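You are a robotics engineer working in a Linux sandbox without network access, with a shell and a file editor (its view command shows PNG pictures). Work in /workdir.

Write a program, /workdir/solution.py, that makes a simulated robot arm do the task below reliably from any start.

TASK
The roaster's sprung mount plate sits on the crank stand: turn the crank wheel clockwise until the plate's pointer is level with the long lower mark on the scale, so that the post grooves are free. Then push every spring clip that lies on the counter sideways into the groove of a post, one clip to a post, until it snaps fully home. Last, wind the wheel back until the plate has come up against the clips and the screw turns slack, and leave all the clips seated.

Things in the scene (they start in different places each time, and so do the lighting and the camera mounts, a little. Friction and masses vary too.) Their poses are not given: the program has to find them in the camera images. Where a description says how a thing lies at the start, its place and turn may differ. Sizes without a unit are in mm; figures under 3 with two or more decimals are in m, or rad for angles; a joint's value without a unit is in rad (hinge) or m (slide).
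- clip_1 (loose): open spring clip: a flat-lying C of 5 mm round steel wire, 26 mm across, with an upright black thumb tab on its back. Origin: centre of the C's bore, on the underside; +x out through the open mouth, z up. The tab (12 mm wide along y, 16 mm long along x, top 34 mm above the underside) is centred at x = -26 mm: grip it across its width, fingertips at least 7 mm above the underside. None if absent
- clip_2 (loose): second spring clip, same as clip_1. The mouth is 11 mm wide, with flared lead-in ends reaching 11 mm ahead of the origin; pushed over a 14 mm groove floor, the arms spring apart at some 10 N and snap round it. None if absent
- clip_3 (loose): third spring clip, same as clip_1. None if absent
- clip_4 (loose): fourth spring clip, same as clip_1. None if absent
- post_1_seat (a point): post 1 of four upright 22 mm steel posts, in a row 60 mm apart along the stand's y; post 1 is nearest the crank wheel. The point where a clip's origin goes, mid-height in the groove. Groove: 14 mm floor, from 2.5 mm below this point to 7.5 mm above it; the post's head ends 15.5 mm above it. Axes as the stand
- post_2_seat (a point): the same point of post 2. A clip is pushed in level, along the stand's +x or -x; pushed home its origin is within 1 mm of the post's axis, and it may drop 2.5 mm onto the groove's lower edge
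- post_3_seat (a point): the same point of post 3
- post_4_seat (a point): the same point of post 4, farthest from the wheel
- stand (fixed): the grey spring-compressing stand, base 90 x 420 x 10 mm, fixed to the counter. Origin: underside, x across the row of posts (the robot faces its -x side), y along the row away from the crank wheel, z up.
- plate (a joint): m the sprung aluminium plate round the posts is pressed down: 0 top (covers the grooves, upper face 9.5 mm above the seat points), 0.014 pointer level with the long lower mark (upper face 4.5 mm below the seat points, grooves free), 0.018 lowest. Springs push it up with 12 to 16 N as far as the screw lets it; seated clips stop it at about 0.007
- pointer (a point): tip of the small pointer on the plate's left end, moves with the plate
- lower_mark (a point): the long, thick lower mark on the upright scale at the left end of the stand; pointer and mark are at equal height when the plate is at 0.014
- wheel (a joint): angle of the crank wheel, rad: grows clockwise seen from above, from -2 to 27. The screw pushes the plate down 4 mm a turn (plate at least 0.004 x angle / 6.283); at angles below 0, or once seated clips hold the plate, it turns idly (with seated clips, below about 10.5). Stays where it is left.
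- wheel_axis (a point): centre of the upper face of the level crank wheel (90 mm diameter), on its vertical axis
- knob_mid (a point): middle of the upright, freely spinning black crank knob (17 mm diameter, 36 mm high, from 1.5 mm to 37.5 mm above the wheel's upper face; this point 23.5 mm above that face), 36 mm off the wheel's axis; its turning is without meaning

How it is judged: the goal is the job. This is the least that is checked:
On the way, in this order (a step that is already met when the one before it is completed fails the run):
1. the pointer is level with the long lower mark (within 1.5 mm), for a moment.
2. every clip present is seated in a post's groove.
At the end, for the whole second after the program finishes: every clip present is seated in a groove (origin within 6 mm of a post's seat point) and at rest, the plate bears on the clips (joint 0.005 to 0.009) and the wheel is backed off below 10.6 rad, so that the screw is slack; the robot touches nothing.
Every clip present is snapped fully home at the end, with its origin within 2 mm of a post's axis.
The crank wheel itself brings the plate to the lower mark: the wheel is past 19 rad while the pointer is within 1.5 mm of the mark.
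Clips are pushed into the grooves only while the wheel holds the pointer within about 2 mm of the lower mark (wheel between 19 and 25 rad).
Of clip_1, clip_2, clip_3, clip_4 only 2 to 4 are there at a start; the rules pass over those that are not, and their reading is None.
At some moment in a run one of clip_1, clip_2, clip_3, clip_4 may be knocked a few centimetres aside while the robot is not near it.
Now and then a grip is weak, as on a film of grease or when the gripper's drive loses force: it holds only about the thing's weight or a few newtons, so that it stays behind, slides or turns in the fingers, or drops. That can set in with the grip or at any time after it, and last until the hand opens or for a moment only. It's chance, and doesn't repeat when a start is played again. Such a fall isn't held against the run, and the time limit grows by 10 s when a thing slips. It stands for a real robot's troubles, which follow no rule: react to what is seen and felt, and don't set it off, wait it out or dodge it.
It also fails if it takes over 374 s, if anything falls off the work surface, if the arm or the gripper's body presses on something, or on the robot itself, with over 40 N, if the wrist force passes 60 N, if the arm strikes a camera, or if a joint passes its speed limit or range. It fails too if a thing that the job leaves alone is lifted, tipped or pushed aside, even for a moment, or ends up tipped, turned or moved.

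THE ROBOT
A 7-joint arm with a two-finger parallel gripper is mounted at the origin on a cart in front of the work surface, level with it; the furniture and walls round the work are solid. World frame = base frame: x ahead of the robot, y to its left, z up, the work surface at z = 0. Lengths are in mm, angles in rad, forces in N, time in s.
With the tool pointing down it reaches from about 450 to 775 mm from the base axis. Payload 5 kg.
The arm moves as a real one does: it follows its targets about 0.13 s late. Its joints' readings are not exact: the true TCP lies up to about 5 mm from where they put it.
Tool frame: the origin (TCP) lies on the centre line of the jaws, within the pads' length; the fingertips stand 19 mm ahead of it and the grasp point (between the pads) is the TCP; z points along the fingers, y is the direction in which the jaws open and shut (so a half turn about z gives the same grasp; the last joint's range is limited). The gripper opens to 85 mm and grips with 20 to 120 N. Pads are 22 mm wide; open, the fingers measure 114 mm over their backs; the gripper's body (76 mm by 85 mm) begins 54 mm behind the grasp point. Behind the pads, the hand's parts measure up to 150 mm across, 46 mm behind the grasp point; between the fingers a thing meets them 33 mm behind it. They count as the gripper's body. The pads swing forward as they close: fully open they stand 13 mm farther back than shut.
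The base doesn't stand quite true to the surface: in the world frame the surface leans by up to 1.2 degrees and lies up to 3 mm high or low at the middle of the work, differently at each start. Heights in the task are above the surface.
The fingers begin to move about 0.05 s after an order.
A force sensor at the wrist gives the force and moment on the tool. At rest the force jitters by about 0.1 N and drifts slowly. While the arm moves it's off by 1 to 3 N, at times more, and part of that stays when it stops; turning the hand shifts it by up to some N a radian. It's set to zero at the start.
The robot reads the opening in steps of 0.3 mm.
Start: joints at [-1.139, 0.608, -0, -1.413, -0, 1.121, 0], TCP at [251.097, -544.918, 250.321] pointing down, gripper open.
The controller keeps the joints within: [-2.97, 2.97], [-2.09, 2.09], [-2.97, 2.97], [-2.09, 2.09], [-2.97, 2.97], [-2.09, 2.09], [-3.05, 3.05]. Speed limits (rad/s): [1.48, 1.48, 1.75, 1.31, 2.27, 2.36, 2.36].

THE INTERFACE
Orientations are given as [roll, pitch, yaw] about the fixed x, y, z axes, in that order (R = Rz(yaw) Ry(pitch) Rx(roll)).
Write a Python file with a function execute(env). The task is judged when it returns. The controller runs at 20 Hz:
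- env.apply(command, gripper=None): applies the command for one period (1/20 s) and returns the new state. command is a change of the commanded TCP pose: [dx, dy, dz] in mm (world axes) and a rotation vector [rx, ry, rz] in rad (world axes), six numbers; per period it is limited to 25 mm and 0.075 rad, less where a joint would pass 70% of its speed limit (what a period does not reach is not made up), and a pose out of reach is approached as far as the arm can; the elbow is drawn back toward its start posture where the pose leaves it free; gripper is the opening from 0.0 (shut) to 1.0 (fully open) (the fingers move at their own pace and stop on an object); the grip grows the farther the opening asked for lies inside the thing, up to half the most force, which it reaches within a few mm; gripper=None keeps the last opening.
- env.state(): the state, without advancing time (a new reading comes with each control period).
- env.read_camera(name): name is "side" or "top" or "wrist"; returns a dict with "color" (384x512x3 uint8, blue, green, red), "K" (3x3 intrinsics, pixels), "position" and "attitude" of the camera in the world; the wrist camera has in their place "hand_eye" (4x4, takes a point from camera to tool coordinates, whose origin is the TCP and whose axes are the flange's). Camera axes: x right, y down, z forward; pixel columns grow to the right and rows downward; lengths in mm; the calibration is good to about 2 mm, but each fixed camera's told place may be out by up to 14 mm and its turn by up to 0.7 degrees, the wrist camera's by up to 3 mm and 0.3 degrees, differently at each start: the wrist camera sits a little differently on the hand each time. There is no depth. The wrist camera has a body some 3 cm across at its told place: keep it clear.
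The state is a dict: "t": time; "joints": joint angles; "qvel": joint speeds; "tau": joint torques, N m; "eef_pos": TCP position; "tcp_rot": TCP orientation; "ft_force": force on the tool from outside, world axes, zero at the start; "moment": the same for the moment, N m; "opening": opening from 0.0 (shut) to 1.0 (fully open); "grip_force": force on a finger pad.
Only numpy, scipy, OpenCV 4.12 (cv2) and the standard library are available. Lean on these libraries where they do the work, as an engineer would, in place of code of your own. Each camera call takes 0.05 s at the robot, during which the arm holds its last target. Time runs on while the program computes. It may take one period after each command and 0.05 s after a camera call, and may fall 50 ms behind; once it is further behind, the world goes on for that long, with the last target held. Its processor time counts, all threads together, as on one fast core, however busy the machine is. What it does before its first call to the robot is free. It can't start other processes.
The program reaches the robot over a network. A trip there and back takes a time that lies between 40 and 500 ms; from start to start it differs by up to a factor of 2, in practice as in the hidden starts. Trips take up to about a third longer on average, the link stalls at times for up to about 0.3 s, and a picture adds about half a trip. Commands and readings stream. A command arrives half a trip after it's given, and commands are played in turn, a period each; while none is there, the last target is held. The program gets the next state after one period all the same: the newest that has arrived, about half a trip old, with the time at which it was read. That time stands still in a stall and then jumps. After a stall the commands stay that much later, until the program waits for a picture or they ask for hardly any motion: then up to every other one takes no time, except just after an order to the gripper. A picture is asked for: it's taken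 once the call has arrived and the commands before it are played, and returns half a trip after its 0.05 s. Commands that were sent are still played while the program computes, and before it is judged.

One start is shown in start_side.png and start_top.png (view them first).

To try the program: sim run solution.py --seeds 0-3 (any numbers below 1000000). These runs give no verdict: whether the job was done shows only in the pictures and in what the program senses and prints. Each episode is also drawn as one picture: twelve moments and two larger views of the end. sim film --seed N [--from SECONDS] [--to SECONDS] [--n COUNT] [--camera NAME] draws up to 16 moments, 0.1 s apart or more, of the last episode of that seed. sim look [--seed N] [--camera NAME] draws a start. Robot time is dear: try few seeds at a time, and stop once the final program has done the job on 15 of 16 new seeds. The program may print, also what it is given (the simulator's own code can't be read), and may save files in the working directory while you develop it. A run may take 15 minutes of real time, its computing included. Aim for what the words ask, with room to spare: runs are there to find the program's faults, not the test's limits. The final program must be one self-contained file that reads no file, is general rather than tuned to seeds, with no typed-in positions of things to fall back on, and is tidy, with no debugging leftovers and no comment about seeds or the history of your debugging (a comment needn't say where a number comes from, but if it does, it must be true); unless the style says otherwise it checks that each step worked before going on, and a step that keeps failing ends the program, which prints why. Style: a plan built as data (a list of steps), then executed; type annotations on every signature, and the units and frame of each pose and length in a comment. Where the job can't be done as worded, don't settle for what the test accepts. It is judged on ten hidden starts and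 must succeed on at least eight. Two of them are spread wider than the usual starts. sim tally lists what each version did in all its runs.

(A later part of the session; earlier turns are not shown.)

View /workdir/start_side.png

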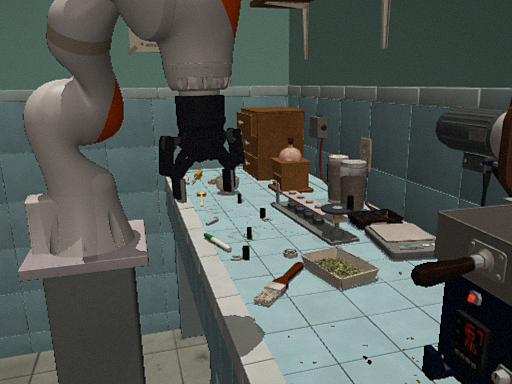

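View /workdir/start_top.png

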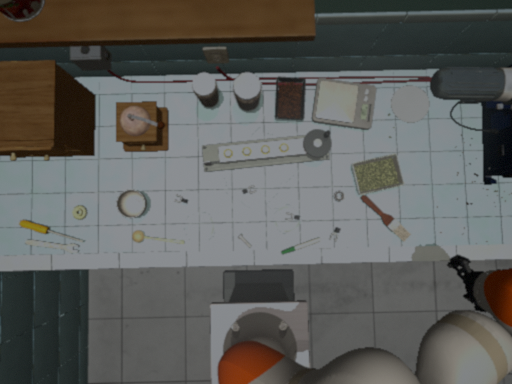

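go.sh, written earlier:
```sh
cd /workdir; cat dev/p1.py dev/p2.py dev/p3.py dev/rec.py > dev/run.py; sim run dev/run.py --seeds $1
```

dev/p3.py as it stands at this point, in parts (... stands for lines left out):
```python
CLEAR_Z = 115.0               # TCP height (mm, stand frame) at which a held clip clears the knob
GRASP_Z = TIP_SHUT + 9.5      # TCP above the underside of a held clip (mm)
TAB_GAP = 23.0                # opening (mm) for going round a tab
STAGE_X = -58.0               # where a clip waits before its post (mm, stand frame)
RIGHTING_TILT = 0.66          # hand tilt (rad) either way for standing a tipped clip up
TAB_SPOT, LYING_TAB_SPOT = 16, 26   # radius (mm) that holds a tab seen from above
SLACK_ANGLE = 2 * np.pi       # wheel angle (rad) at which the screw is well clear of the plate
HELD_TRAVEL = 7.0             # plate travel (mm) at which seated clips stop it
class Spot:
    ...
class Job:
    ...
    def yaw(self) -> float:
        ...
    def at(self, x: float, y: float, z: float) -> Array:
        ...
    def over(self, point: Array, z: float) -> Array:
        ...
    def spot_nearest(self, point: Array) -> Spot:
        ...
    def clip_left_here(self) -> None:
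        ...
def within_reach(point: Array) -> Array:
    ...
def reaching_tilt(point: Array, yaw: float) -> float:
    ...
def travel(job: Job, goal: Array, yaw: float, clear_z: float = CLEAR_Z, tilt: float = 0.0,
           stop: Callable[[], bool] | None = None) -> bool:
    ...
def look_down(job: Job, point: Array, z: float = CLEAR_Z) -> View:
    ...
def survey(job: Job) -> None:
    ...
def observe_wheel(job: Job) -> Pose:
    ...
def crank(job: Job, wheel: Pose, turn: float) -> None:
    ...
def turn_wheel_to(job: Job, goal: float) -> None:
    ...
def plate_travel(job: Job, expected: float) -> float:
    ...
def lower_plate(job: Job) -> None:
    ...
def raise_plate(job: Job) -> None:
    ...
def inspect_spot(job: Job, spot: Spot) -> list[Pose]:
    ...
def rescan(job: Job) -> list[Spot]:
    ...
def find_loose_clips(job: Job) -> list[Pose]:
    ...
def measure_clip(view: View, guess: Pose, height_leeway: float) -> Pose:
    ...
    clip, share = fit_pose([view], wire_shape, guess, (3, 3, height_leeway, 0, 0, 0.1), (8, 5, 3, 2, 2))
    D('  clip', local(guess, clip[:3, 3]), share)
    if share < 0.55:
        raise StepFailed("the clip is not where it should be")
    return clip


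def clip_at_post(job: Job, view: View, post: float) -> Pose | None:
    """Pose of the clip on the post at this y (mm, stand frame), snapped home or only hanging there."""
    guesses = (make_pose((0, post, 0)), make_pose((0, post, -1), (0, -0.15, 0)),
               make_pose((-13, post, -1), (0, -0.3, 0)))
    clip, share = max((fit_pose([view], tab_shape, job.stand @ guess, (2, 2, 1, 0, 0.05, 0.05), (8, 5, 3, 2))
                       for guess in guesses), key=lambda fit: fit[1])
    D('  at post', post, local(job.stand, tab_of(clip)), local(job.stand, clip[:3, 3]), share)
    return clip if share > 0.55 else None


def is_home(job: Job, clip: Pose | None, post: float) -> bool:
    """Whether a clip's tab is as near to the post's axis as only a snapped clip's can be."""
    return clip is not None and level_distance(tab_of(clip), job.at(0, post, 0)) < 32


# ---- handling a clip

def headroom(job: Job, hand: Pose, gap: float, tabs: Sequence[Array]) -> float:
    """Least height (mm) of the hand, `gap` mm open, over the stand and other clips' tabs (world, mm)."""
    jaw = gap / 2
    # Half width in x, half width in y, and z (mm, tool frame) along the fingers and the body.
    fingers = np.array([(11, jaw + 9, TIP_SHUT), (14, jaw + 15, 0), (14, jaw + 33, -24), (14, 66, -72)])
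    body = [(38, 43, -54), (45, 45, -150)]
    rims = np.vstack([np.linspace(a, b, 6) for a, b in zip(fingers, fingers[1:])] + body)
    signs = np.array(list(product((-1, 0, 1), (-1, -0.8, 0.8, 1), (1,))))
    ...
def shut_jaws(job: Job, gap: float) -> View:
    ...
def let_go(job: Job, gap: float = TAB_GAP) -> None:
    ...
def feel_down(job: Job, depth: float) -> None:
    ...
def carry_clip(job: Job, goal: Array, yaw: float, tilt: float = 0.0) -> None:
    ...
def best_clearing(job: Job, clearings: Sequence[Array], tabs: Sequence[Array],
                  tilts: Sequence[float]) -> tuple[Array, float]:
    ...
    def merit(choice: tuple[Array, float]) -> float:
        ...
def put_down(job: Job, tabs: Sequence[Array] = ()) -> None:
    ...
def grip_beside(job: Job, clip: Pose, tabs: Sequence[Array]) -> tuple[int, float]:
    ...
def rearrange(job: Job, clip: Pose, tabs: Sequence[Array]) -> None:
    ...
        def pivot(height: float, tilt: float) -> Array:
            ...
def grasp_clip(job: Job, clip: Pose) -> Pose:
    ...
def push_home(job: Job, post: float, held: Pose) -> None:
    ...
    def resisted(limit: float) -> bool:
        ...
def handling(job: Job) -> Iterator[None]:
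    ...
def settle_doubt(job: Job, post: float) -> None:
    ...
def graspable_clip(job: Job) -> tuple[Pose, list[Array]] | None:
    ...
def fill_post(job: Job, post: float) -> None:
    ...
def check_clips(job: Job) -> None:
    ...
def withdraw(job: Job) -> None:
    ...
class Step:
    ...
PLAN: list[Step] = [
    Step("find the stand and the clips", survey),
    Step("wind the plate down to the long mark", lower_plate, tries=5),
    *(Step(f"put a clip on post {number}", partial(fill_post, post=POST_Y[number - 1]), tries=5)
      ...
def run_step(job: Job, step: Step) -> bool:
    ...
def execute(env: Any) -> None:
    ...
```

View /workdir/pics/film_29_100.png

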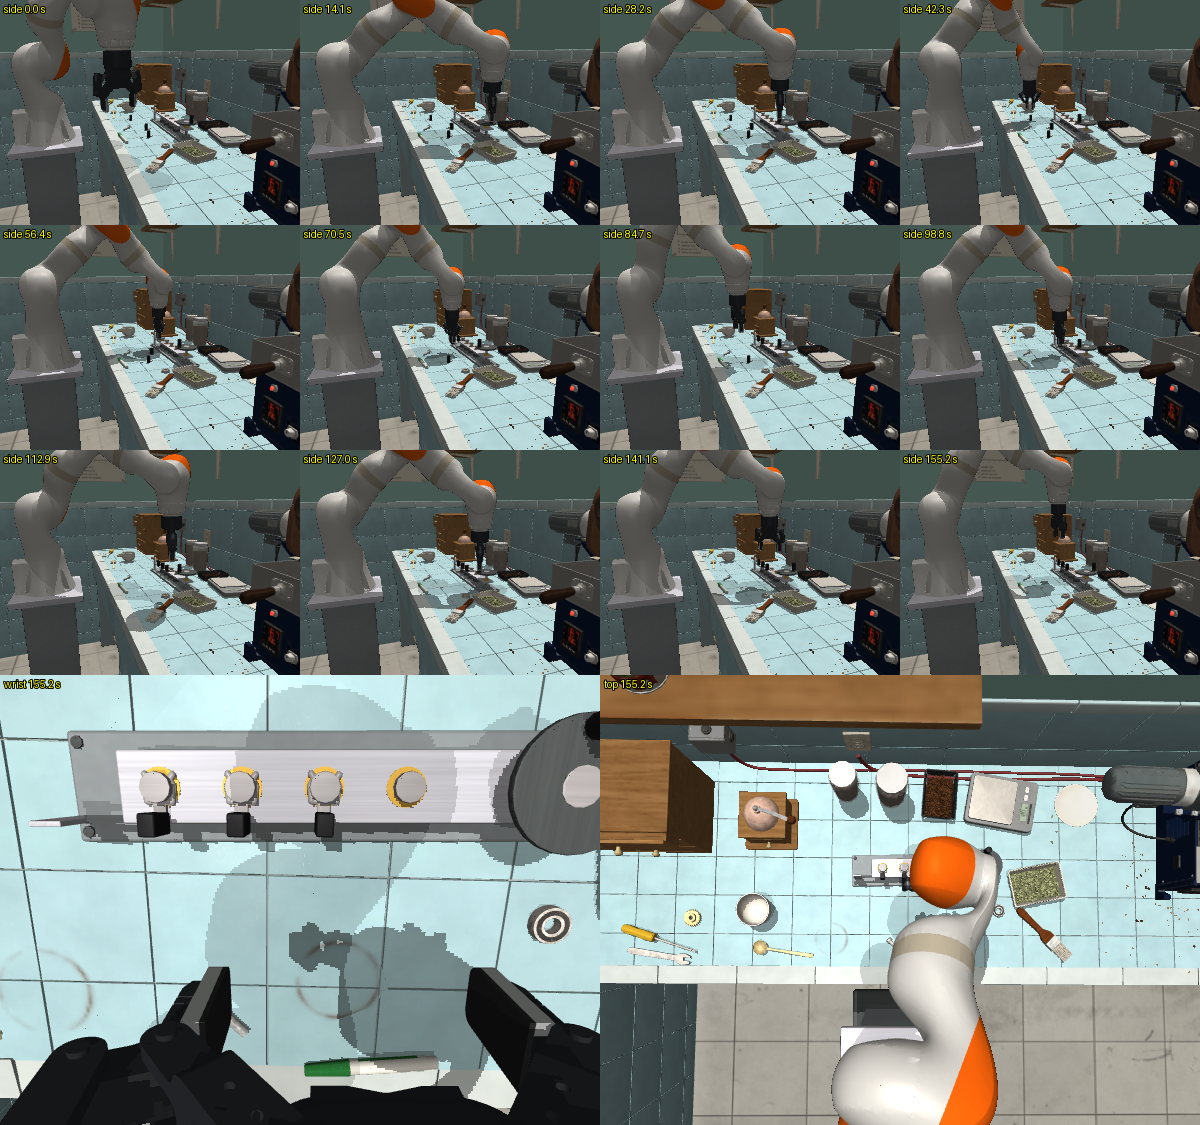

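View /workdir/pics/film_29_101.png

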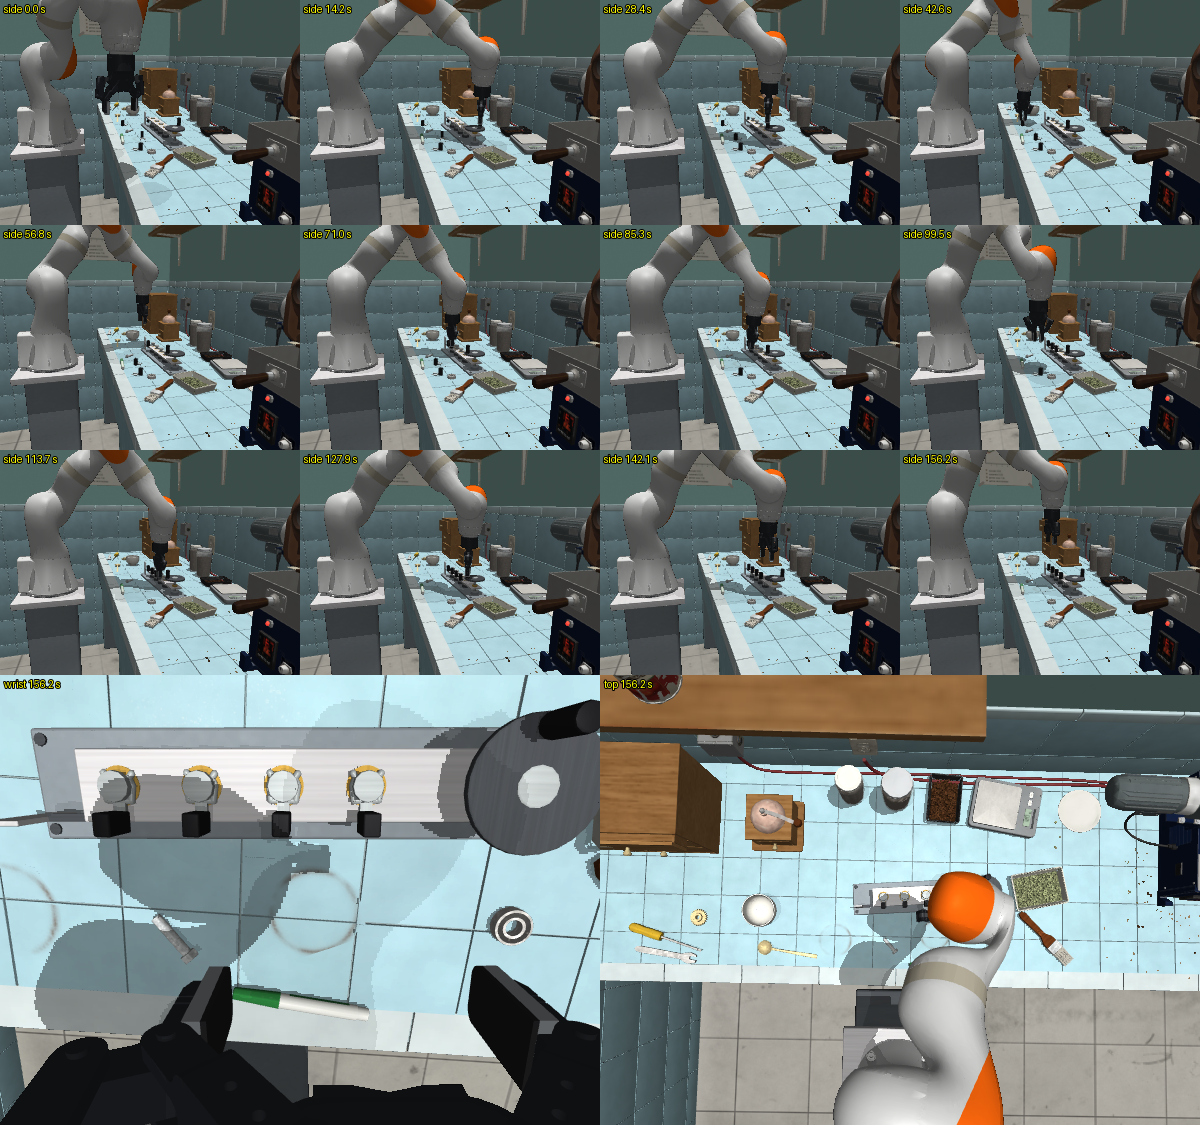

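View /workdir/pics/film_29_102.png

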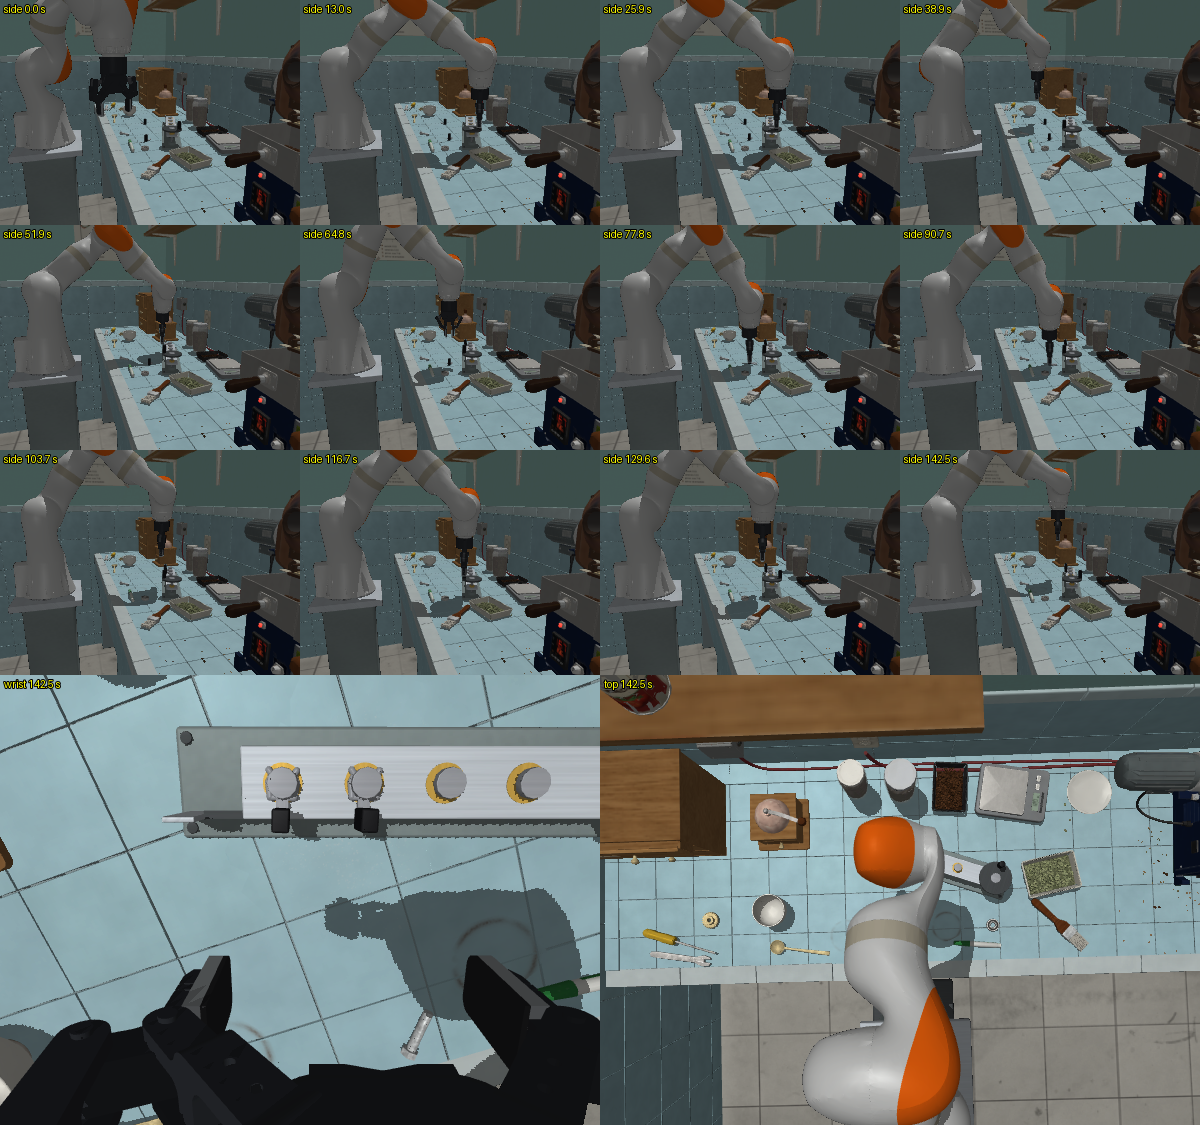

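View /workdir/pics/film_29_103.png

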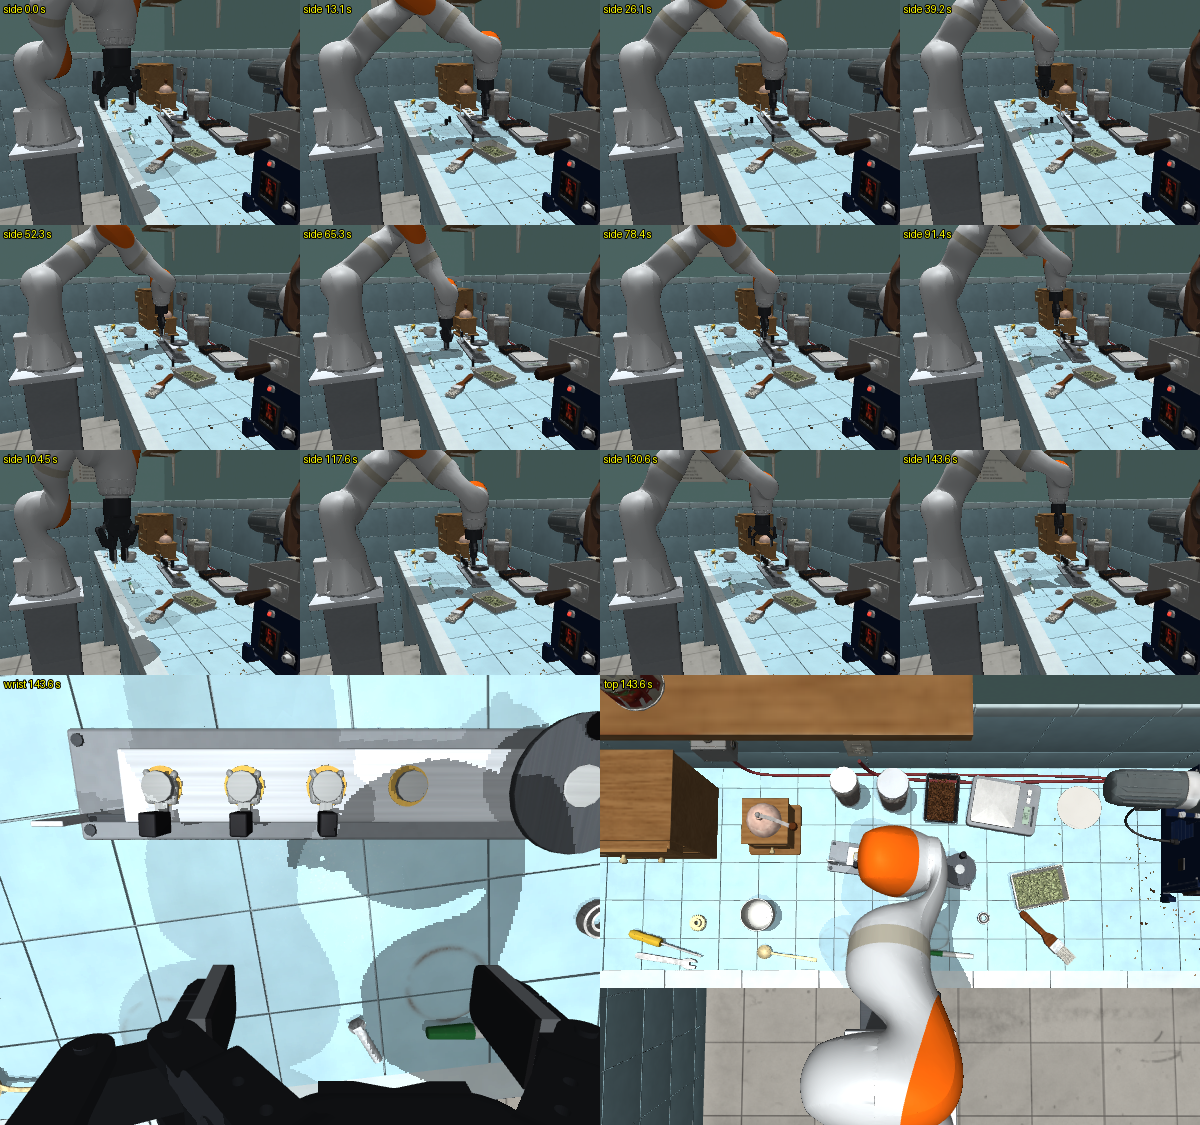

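```bash
cd /workdir; sim run solution.py --seeds 104-107
```

```text
seed 104: ran (122.87 s, 1.74 s of it while the program computed)
  peaks (forces smoothed over 0.04 s; joint_speed as a share of its limit): {'wrist_N': 19.81, 'joint_speed': 0.54}
  printed:
    Wheel at 22.0 rad, pointer -0.7 mm from the long mark.
    The grip is weak: taking a new one.
    2 clips seen on their posts, at most 0.7 mm off the axis.
    Wheel at 6.3 rad, plate held 7.6 mm down.
    2 clips seen on their posts, at most 0.7 mm off the axis.
    Done: 2 clips seated, the plate against them, the screw slack.
seed 105: ran (139.52 s, 2.54 s of it while the program computed)
  peaks (forces smoothed over 0.04 s; joint_speed as a share of its limit): {'wrist_N': 17.1, 'joint_speed': 0.68}
  printed:
    Wheel at 22.0 rad, pointer +0.3 mm from the long mark.
    3 clips seen on their posts, at most 0.4 mm off the axis.
    Wheel at 6.3 rad, plate held 6.6 mm down.
    3 clips seen on their posts, at most 1.6 mm off the axis.
    Done: 3 clips seated, the plate against them, the screw slack.
seed 106: ran (125.27 s, 2.42 s of it while the program computed)
  peaks (forces smoothed over 0.04 s; joint_speed as a share of its limit): {'wrist_N': 21.81, 'joint_speed': 0.66}
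  printed:
    Wheel at 22.0 rad, pointer +0.6 mm from the long mark.
    The grip is weak: taking a new one.
    check the clips, try 1 of 2: a clip has left its post
    check the clips, try 2 of 2: a clip has left its post
    Stopped: could not check the clips.
seed 107: ran (167.67 s, 3.11 s of it while the program computed)
  peaks (forces smoothed over 0.04 s; joint_speed as a share of its limit): {'wrist_N': 18.75, 'joint_speed': 0.55}
  printed:
    Wheel at 22.0 rad, pointer +0.2 mm from the long mark.
    4 clips seen on their posts, at most 1.0 mm off the axis.
    Wheel at 6.3 rad, plate held 6.6 mm down.
    4 clips seen on their posts, at most 0.7 mm off the axis.
    Done: 4 clips seated, the plate against them, the screw slack.
seed 104 drawn, picture: /workdir/pics/film_33_104.png
seed 105 drawn, picture: /workdir/pics/film_33_105.png
seed 106 drawn, picture: /workdir/pics/film_33_106.png
seed 107 drawn, picture: /workdir/pics/film_33_107.png
4 run
```

View /workdir/pics/film_33_106.png

```bash
cd /workdir; sim film --seed 106 --from 106 --to 124 --n 12 --camera wrist
```

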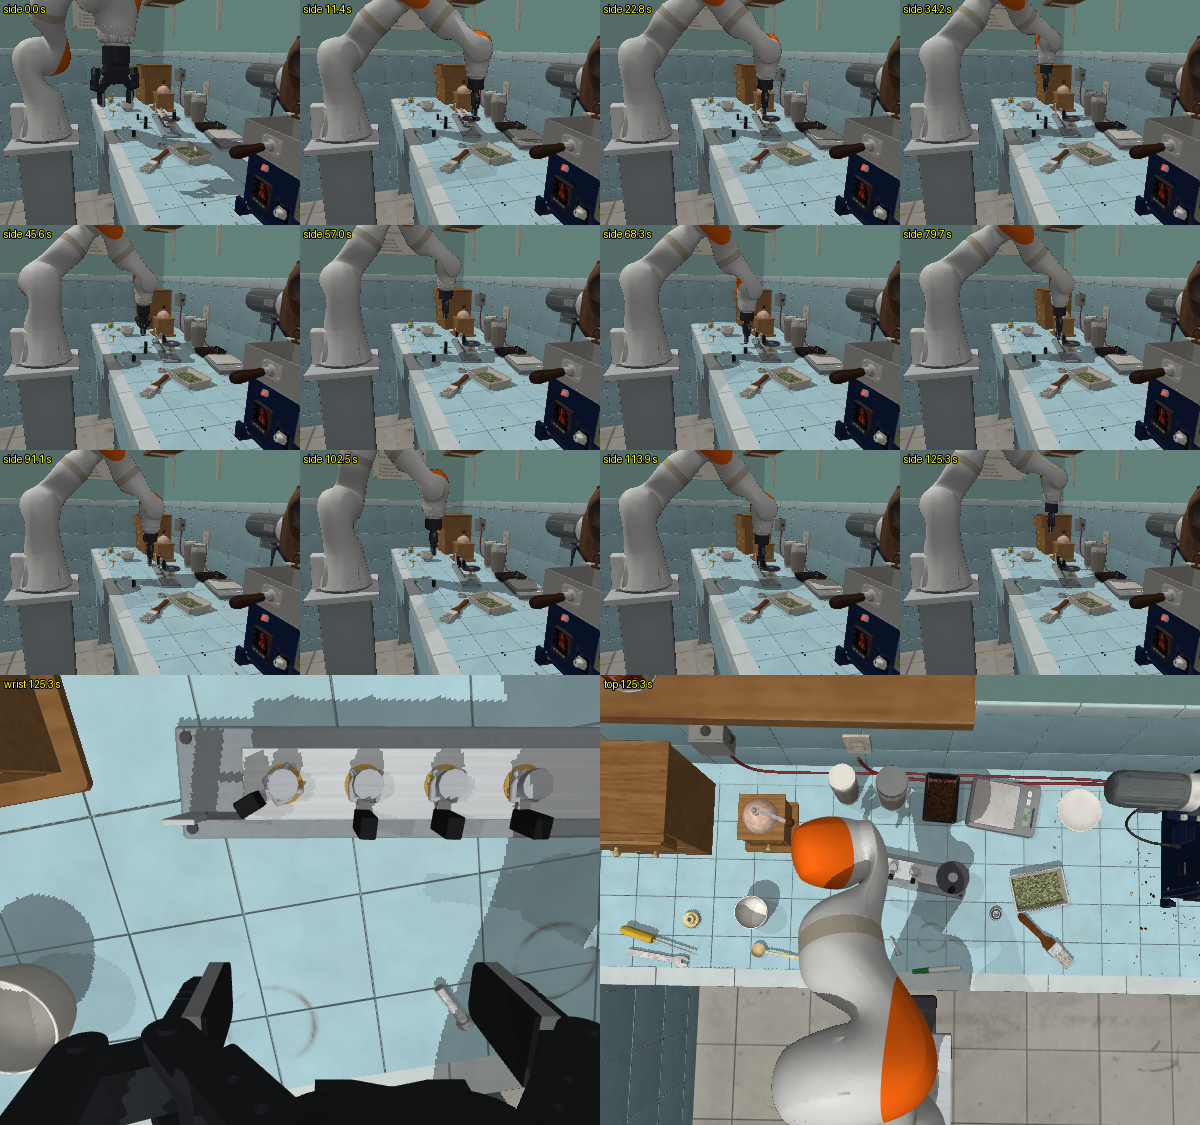

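```text
picture: /workdir/pics/part_1_106.png
```

```bash
cd /workdir; sim film --seed 106 --from 50 --to 110 --n 16 --camera wrist; sim film --seed 106 --from 50 --to 110 --n 16 --camera top
```

```text
picture: /workdir/pics/part_2_106.png
picture: /workdir/pics/part_3_106.png
```

View /workdir/pics/part_2_106.png

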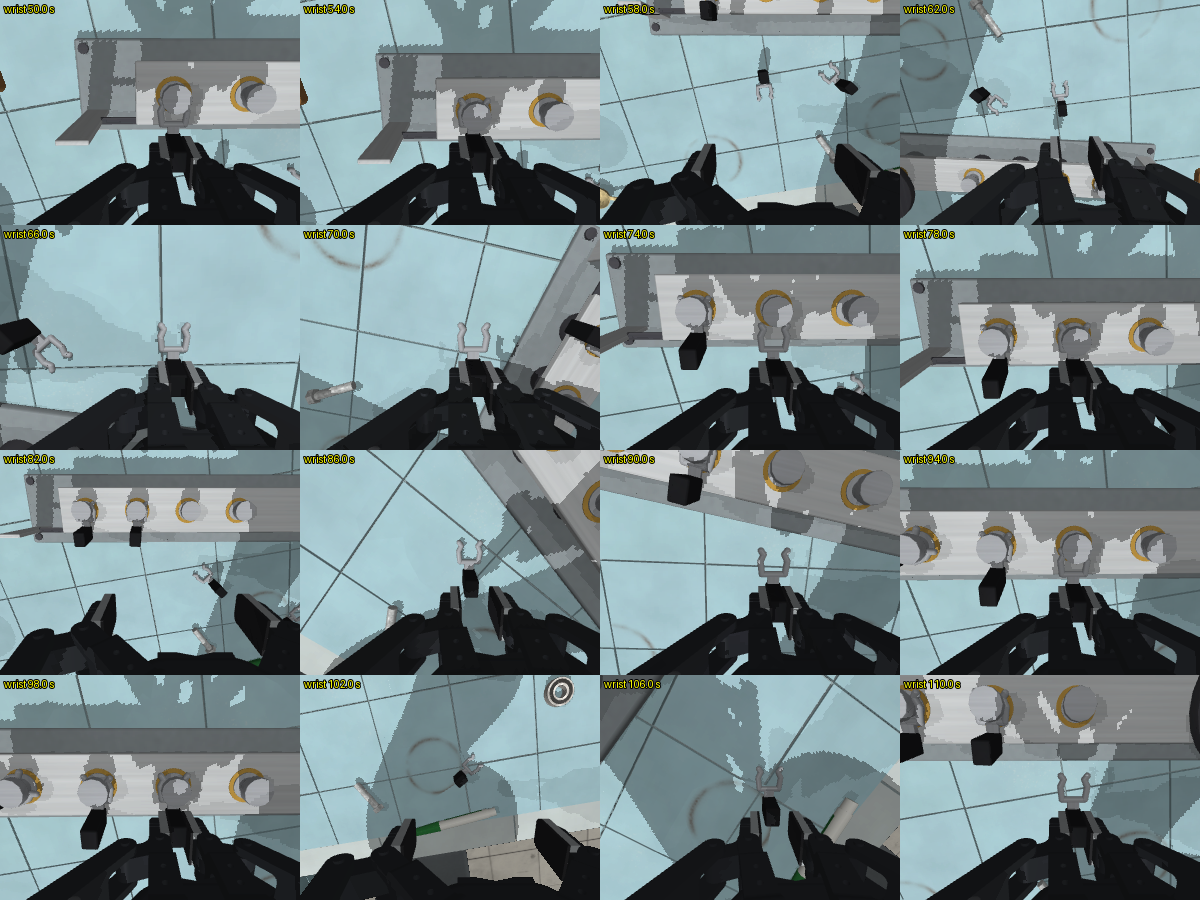

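View /workdir/pics/part_3_106.png

```bash
cd /workdir; sim film --seed 106 --from 99 --to 123 --n 16 --camera wrist
```

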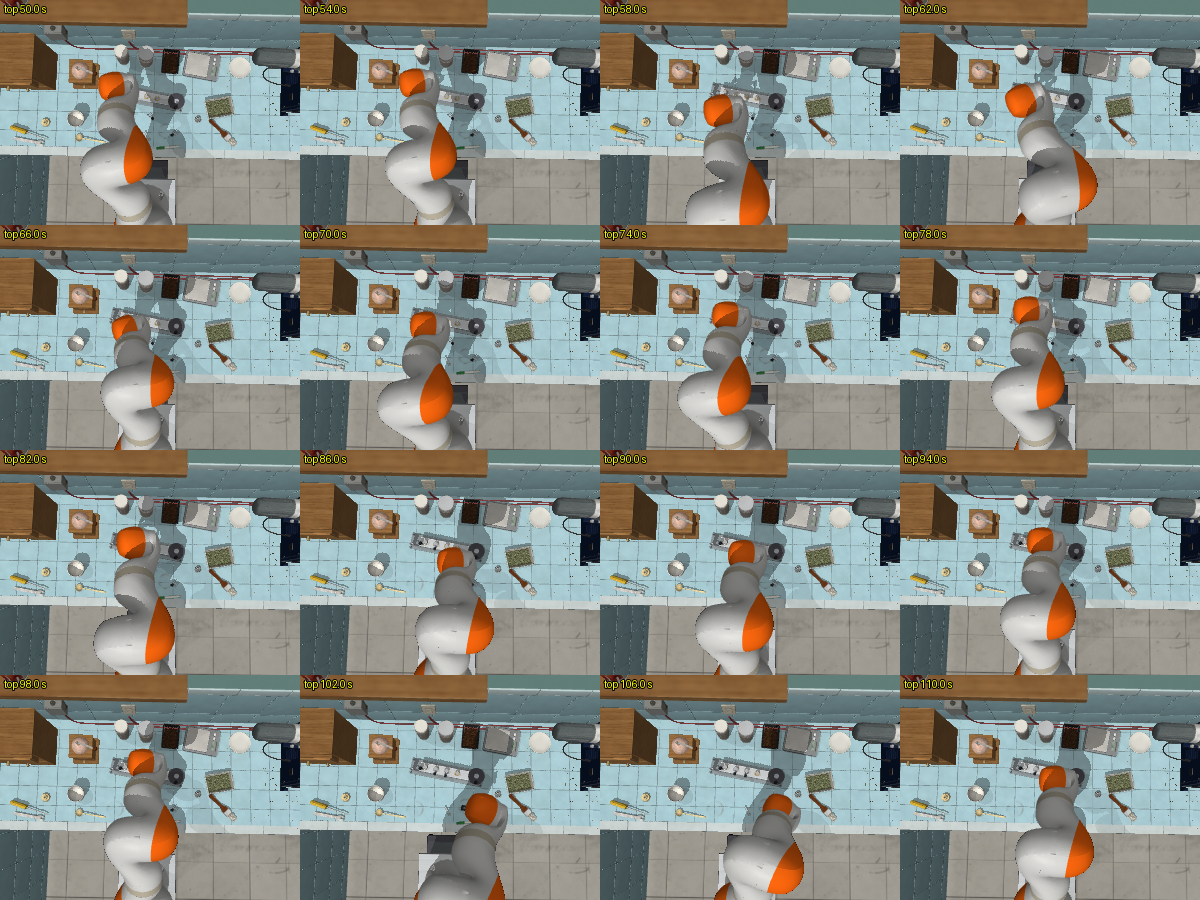

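```text
picture: /workdir/pics/part_4_106.png
```

```bash
cd /workdir; sim film --seed 106 --from 81 --to 85.5 --n 16 --camera wrist
```

View /workdir/pics/part_5_106.png

```text
picture: /workdir/pics/part_5_106.png
```

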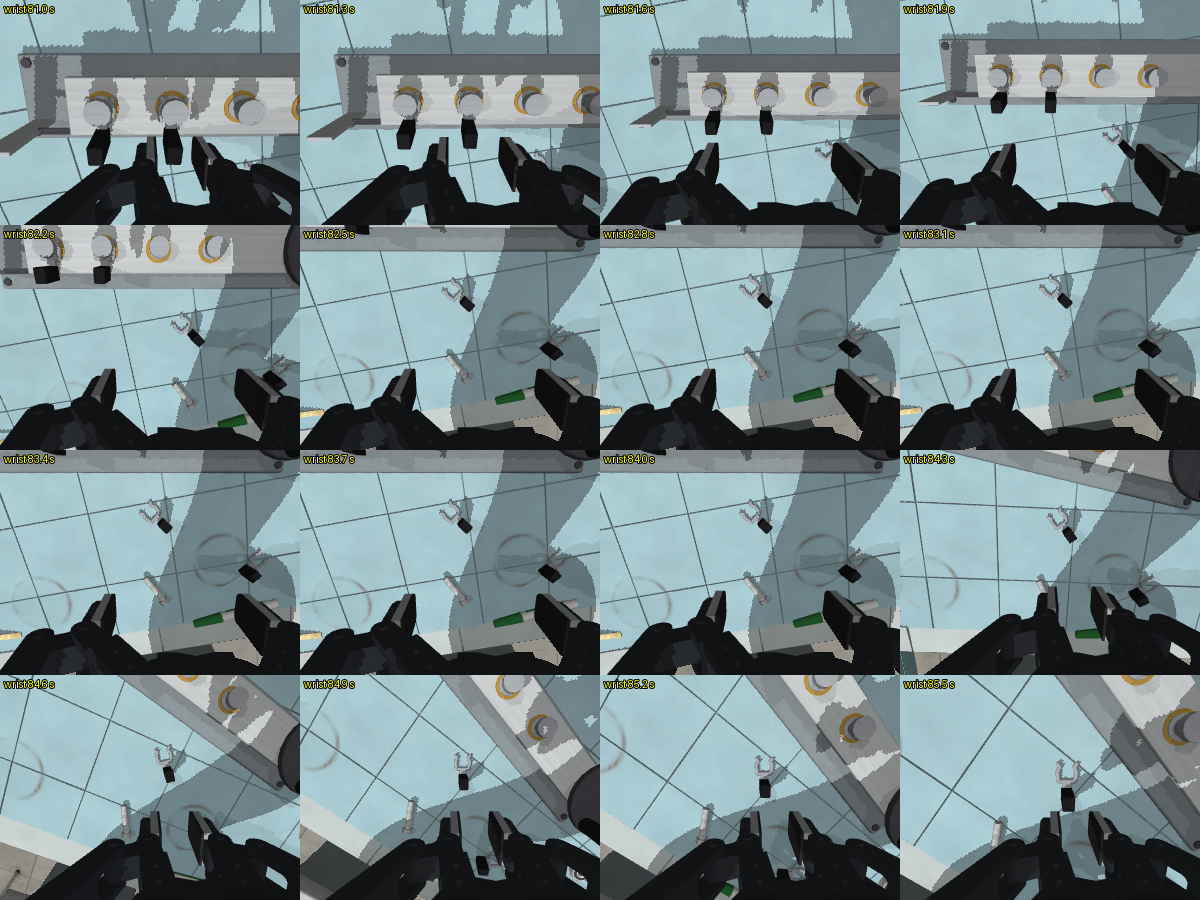

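```bash
cd /workdir; python3 - <<'E'
p=open('dev/p3.py').read()
old=p[p.index("def clip_at_post"):p.index("def is_home")]
new='''def clip_at_post(job: Job, view: View, post: float) -> Pose | None:
    """Pose of the clip on the post at this y (mm, stand frame), snapped home or only hanging there.

    A knock can swivel a snapped clip, so the darkest place round the post is tried for its tab too.
    """
    def brightness(guess: Pose) -> float:
        core = (TAB_CORNERS + TAB_MIDDLE) / 2 + 8 * Z
        return float(view.sample(view.pale, carry(job.stand @ guess, core)).mean())

    swivelled = min((make_pose((0, post, -1), (0, -0.07, yaw)) for yaw in np.arange(-np.pi, np.pi, 0.04)),
                    key=brightness)
    guesses = (make_pose((0, post, 0)), make_pose((0, post, -1), (0, -0.15, 0)), swivelled,
               make_pose((-13, post, -1), (0, -0.3, 0)))
    clip, share = max((fit_pose([view], tab_shape, job.stand @ guess, (2, 2, 1, 0, 0.05, 0.05), (8, 5, 3, 2))
                       for guess in guesses), key=lambda fit: fit[1])
    D('  at post', post, local(job.stand, tab_of(clip)), local(job.stand, clip[:3, 3]), share, yaw_of(swivelled))
    return clip if share > 0.65 else None


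'''
open('dev/p3.py','w').write(p.replace(old,new))
E
cat dev/rec.py; bash dev/go.sh 106-106 2>&1 | tail -75
```

View /workdir/pics/film_33_104.png

View /workdir/pics/film_33_105.png

View /workdir/pics/film_33_107.png

```text


import pickle as _pk, builtins as _b
class _Rec:
    def __init__(s,env): s.e=env; s.shots=[]; s.log=[]; s.cmd=np.array(env.state()['eef_pos'])
    def state(s): return s.e.state()
    def apply(s,c,gripper=None):
        r=s.e.apply(c,gripper=gripper); s.cmd=s.cmd+np.asarray(c)[:3]; s.log.append(dict(r,cmd=s.cmd,g=gripper)); return r
    def read_camera(s,n):
        c=s.e.read_camera(n); s.shots.append(dict(c,state=s.e.state(),k=len(s.log))); return c
_R=[]
def D(*a):
    f=lambda x: np.round(x,2) if isinstance(x,(float,np.ndarray,np.floating)) else x
    print(f'[{_R[0].state()["t"]:.1f} #{len(_R[0].shots)-1}]',*map(f,a))
_execute=execute
def execute(env):
    np.set_printoptions(precision=2,suppress=True,linewidth=200)
    r=_Rec(env);_R.append(r)
    try: _execute(r)
    finally:
        name='/workdir/data/r_%d.pkl'%(abs(r.shots[0]['position']).sum()*1000%100000); print(name)
        _pk.dump((r.shots,r.log),open(name,'wb'))
seed 106: ran (153.58 s, 3.27 s of it while the program computed)
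  peaks (forces smoothed over 0.04 s; joint_speed as a share of its limit): {'wrist_N': 23.18, 'joint_speed': 0.66}
  printed:
    [8.4 #3] pads [0.64 1.63 0.24] 0.97
    [8.4 #3] stand [601.83 -42.74  53.13] -0.17 0.95
    [8.5 #3] spots [[ 402.33 -130.74   20.  ]
     [ 494.33  -18.74   20.  ]
     [ 498.33  159.26   20.  ]
     [ 528.33   91.26   20.  ]]
    [10.0 #4]   knob 0.77 0.18
    [10.0 #4] wheel [   0.16 -105.89   35.  ] 1.0 1.4 1.57
    [26.6 #6] crank 20.59 15.37 [ 0.31 -0.31  0.54  0.62  0.69  0.49]
    [28.2 #7]   knob 0.71 0.19
    [28.2 #7] wheel [   0.11 -105.85   35.  ] 1.0 21.96 -0.03
    Wheel at 22.0 rad, pointer +0.6 mm from the long mark.
    [38.2 #9]   cand [499.07  93.83   5.29] 0.95
    [38.2 #9]   cand [503.96 184.67   5.29] 0.98
    [41.5 #10]   clip [-1.23 -1.27 -2.86] 0.96
    [43.9 #11]   grip 10.64 59.67 [-1.66 -1.18  5.65] [494.99 158.96  31.03]
    [43.9 #11]   clip [ 0.14 -0.33  0.58] 0.95
    [47.0 #12]   clip [-0.1  -0.14  0.  ] 0.88
    [47.0 #12]   post [-0.91  0.5  -0.  ] 1.0 [26.1   0.28 28.03]
    [53.6 #13]   push [ 1.46 -0.05 -0.47] [-15.37  -0.25   1.46] 1.25 10.64
    [55.4 #14]   at post 180.0 [-28.93 180.2   11.39] [ -1.88 179.91  -3.86] 1.0 -0.1
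    [58.2 #15]   cand [512.57  -2.61   4.17] 0.98
    [58.2 #15]   cand [499.99  92.96   4.17] 0.92
    [63.5 #16]   clip [-1.97  0.06 -2.24] 0.96
    [65.8 #17]   grip 10.64 59.95 [-1.46 -0.88  7.37] [527.99  92.09  30.56]
    [65.8 #17]   clip [ 0.11 -0.34  0.36] 0.96
    [70.8 #18]   clip [-0.36 -0.06  0.  ] 0.87
    [70.8 #18]   post [-0.76  0.47  0.  ] 1.0 [26.15  0.31 28.27]
    [76.9 #19]   push [ 1.61 -0.08 -0.42] [-14.63  -0.37   3.64] 1.75 10.64
    [78.6 #20]   at post 120.0 [-28.84 121.14  11.14] [ -1.82 119.72  -4.13] 0.99 -0.14
    [81.7 #21]   cand [512.57  -3.83   2.11] 0.98
    [84.4 #22]   clip [-0.71 -0.71 -1.81] 0.96
    [86.6 #23]   grip 10.64 59.4 [-2.55 -0.77 10.7 ] [492.1  -20.94  28.96]
    [86.6 #23]   clip [ 0.13 -0.31  0.62] 0.95
    [89.2 #24]   clip [-0.12 -0.14 -0.  ] 0.88
    [89.2 #24]   post [-0.15  0.1   0.  ] 0.97 [26.09  0.27 28.04]
    [95.9 #25]   push [ 1.32 -0.05 -0.46] [-15.27  -0.42   2.91] 0.75 10.64
    [97.6 #26]   at post 60.0 [-28.75  60.71  10.95] [-1.61 59.45 -4.12] 1.0 -0.1
    [100.7 #27]   cand [ 416.   -155.14   -0.17] 0.99
    [103.3 #28]   clip [-1.32  0.44 -3.2 ] 0.96
    [105.6 #29]   grip 10.94 60.48 [-3.28 -0.36 16.89] [ 401.89 -131.82   25.31]
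    [105.6 #29]   clip [ 0.24 -0.38  0.92] 0.96
    [108.1 #30]   clip [-0.2   0.06 -0.  ] 0.88
    [108.1 #30]   post [ 0.35 -0.2   0.  ] 1.0 [26.16  0.36 27.77]
    [114.2 #31]   push [ 1.18 -0.04 -0.48] [-14.89   0.18   1.32] 1.25 10.64
    [115.9 #32]   at post 0.0 [-28.65  -0.96  10.87] [-1.35 -0.75 -3.94] 0.95 -0.02
    [118.8 #33]   at post 180.0 [-13.86 203.6   13.76] [ -0.34 180.15  -1.48] 1.0 -1.1
    [118.9 #33]   at post 120.0 [-27.91 121.28  10.76] [ -0.08 120.42  -3.  ] 1.0 -0.22
    [121.1 #34]   at post 60.0 [-27.08  60.7   14.76] [ 0.5  59.12  0.54] 1.0 0.02
    [121.3 #34]   at post 0.0 [-27.48  -1.08  10.52] [ 0.48 -0.38 -3.  ] 1.0 -0.14
    4 clips seen on their posts, at most 1.0 mm off the axis.
    [123.0 #35]   knob 0.72 0.18
    [123.0 #35] wheel [   0.22 -105.75   35.  ] 1.0 21.96 0.0
    [136.8 #37] crank -15.67 15.08 [0.26 0.01 0.28 0.77 0.63 0.24]
    [138.6 #38]   knob 0.82 0.19
    [138.6 #38] wheel [   0.17 -105.75   35.  ] 1.0 6.32 0.04
    Wheel at 6.3 rad, plate held 7.0 mm down.
    [148.4 #40]   at post 180.0 [-13.7  202.75  16.59] [ -0.54 180.44  -0.55] 0.96 -1.1
    [148.5 #40]   at post 120.0 [-25.93 121.37  17.72] [  0.04 120.3    0.71] 1.0 -0.18
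    [150.7 #41]   at post 60.0 [-25.26  60.9   20.17] [ 0.58 59.33  3.  ] 1.0 -0.1
    [150.8 #41]   at post 0.0 [-25.34  -0.86  17.55] [ 0.61 -0.43  0.48] 1.0 0.1
    4 clips seen on their posts, at most 0.9 mm off the axis.
    Done: 4 clips seated, the plate against them, the screw slack.
    /workdir/data/r_11063.pkl
seed 106 drawn, picture: /workdir/pics/film_34_106.png
1 run
```

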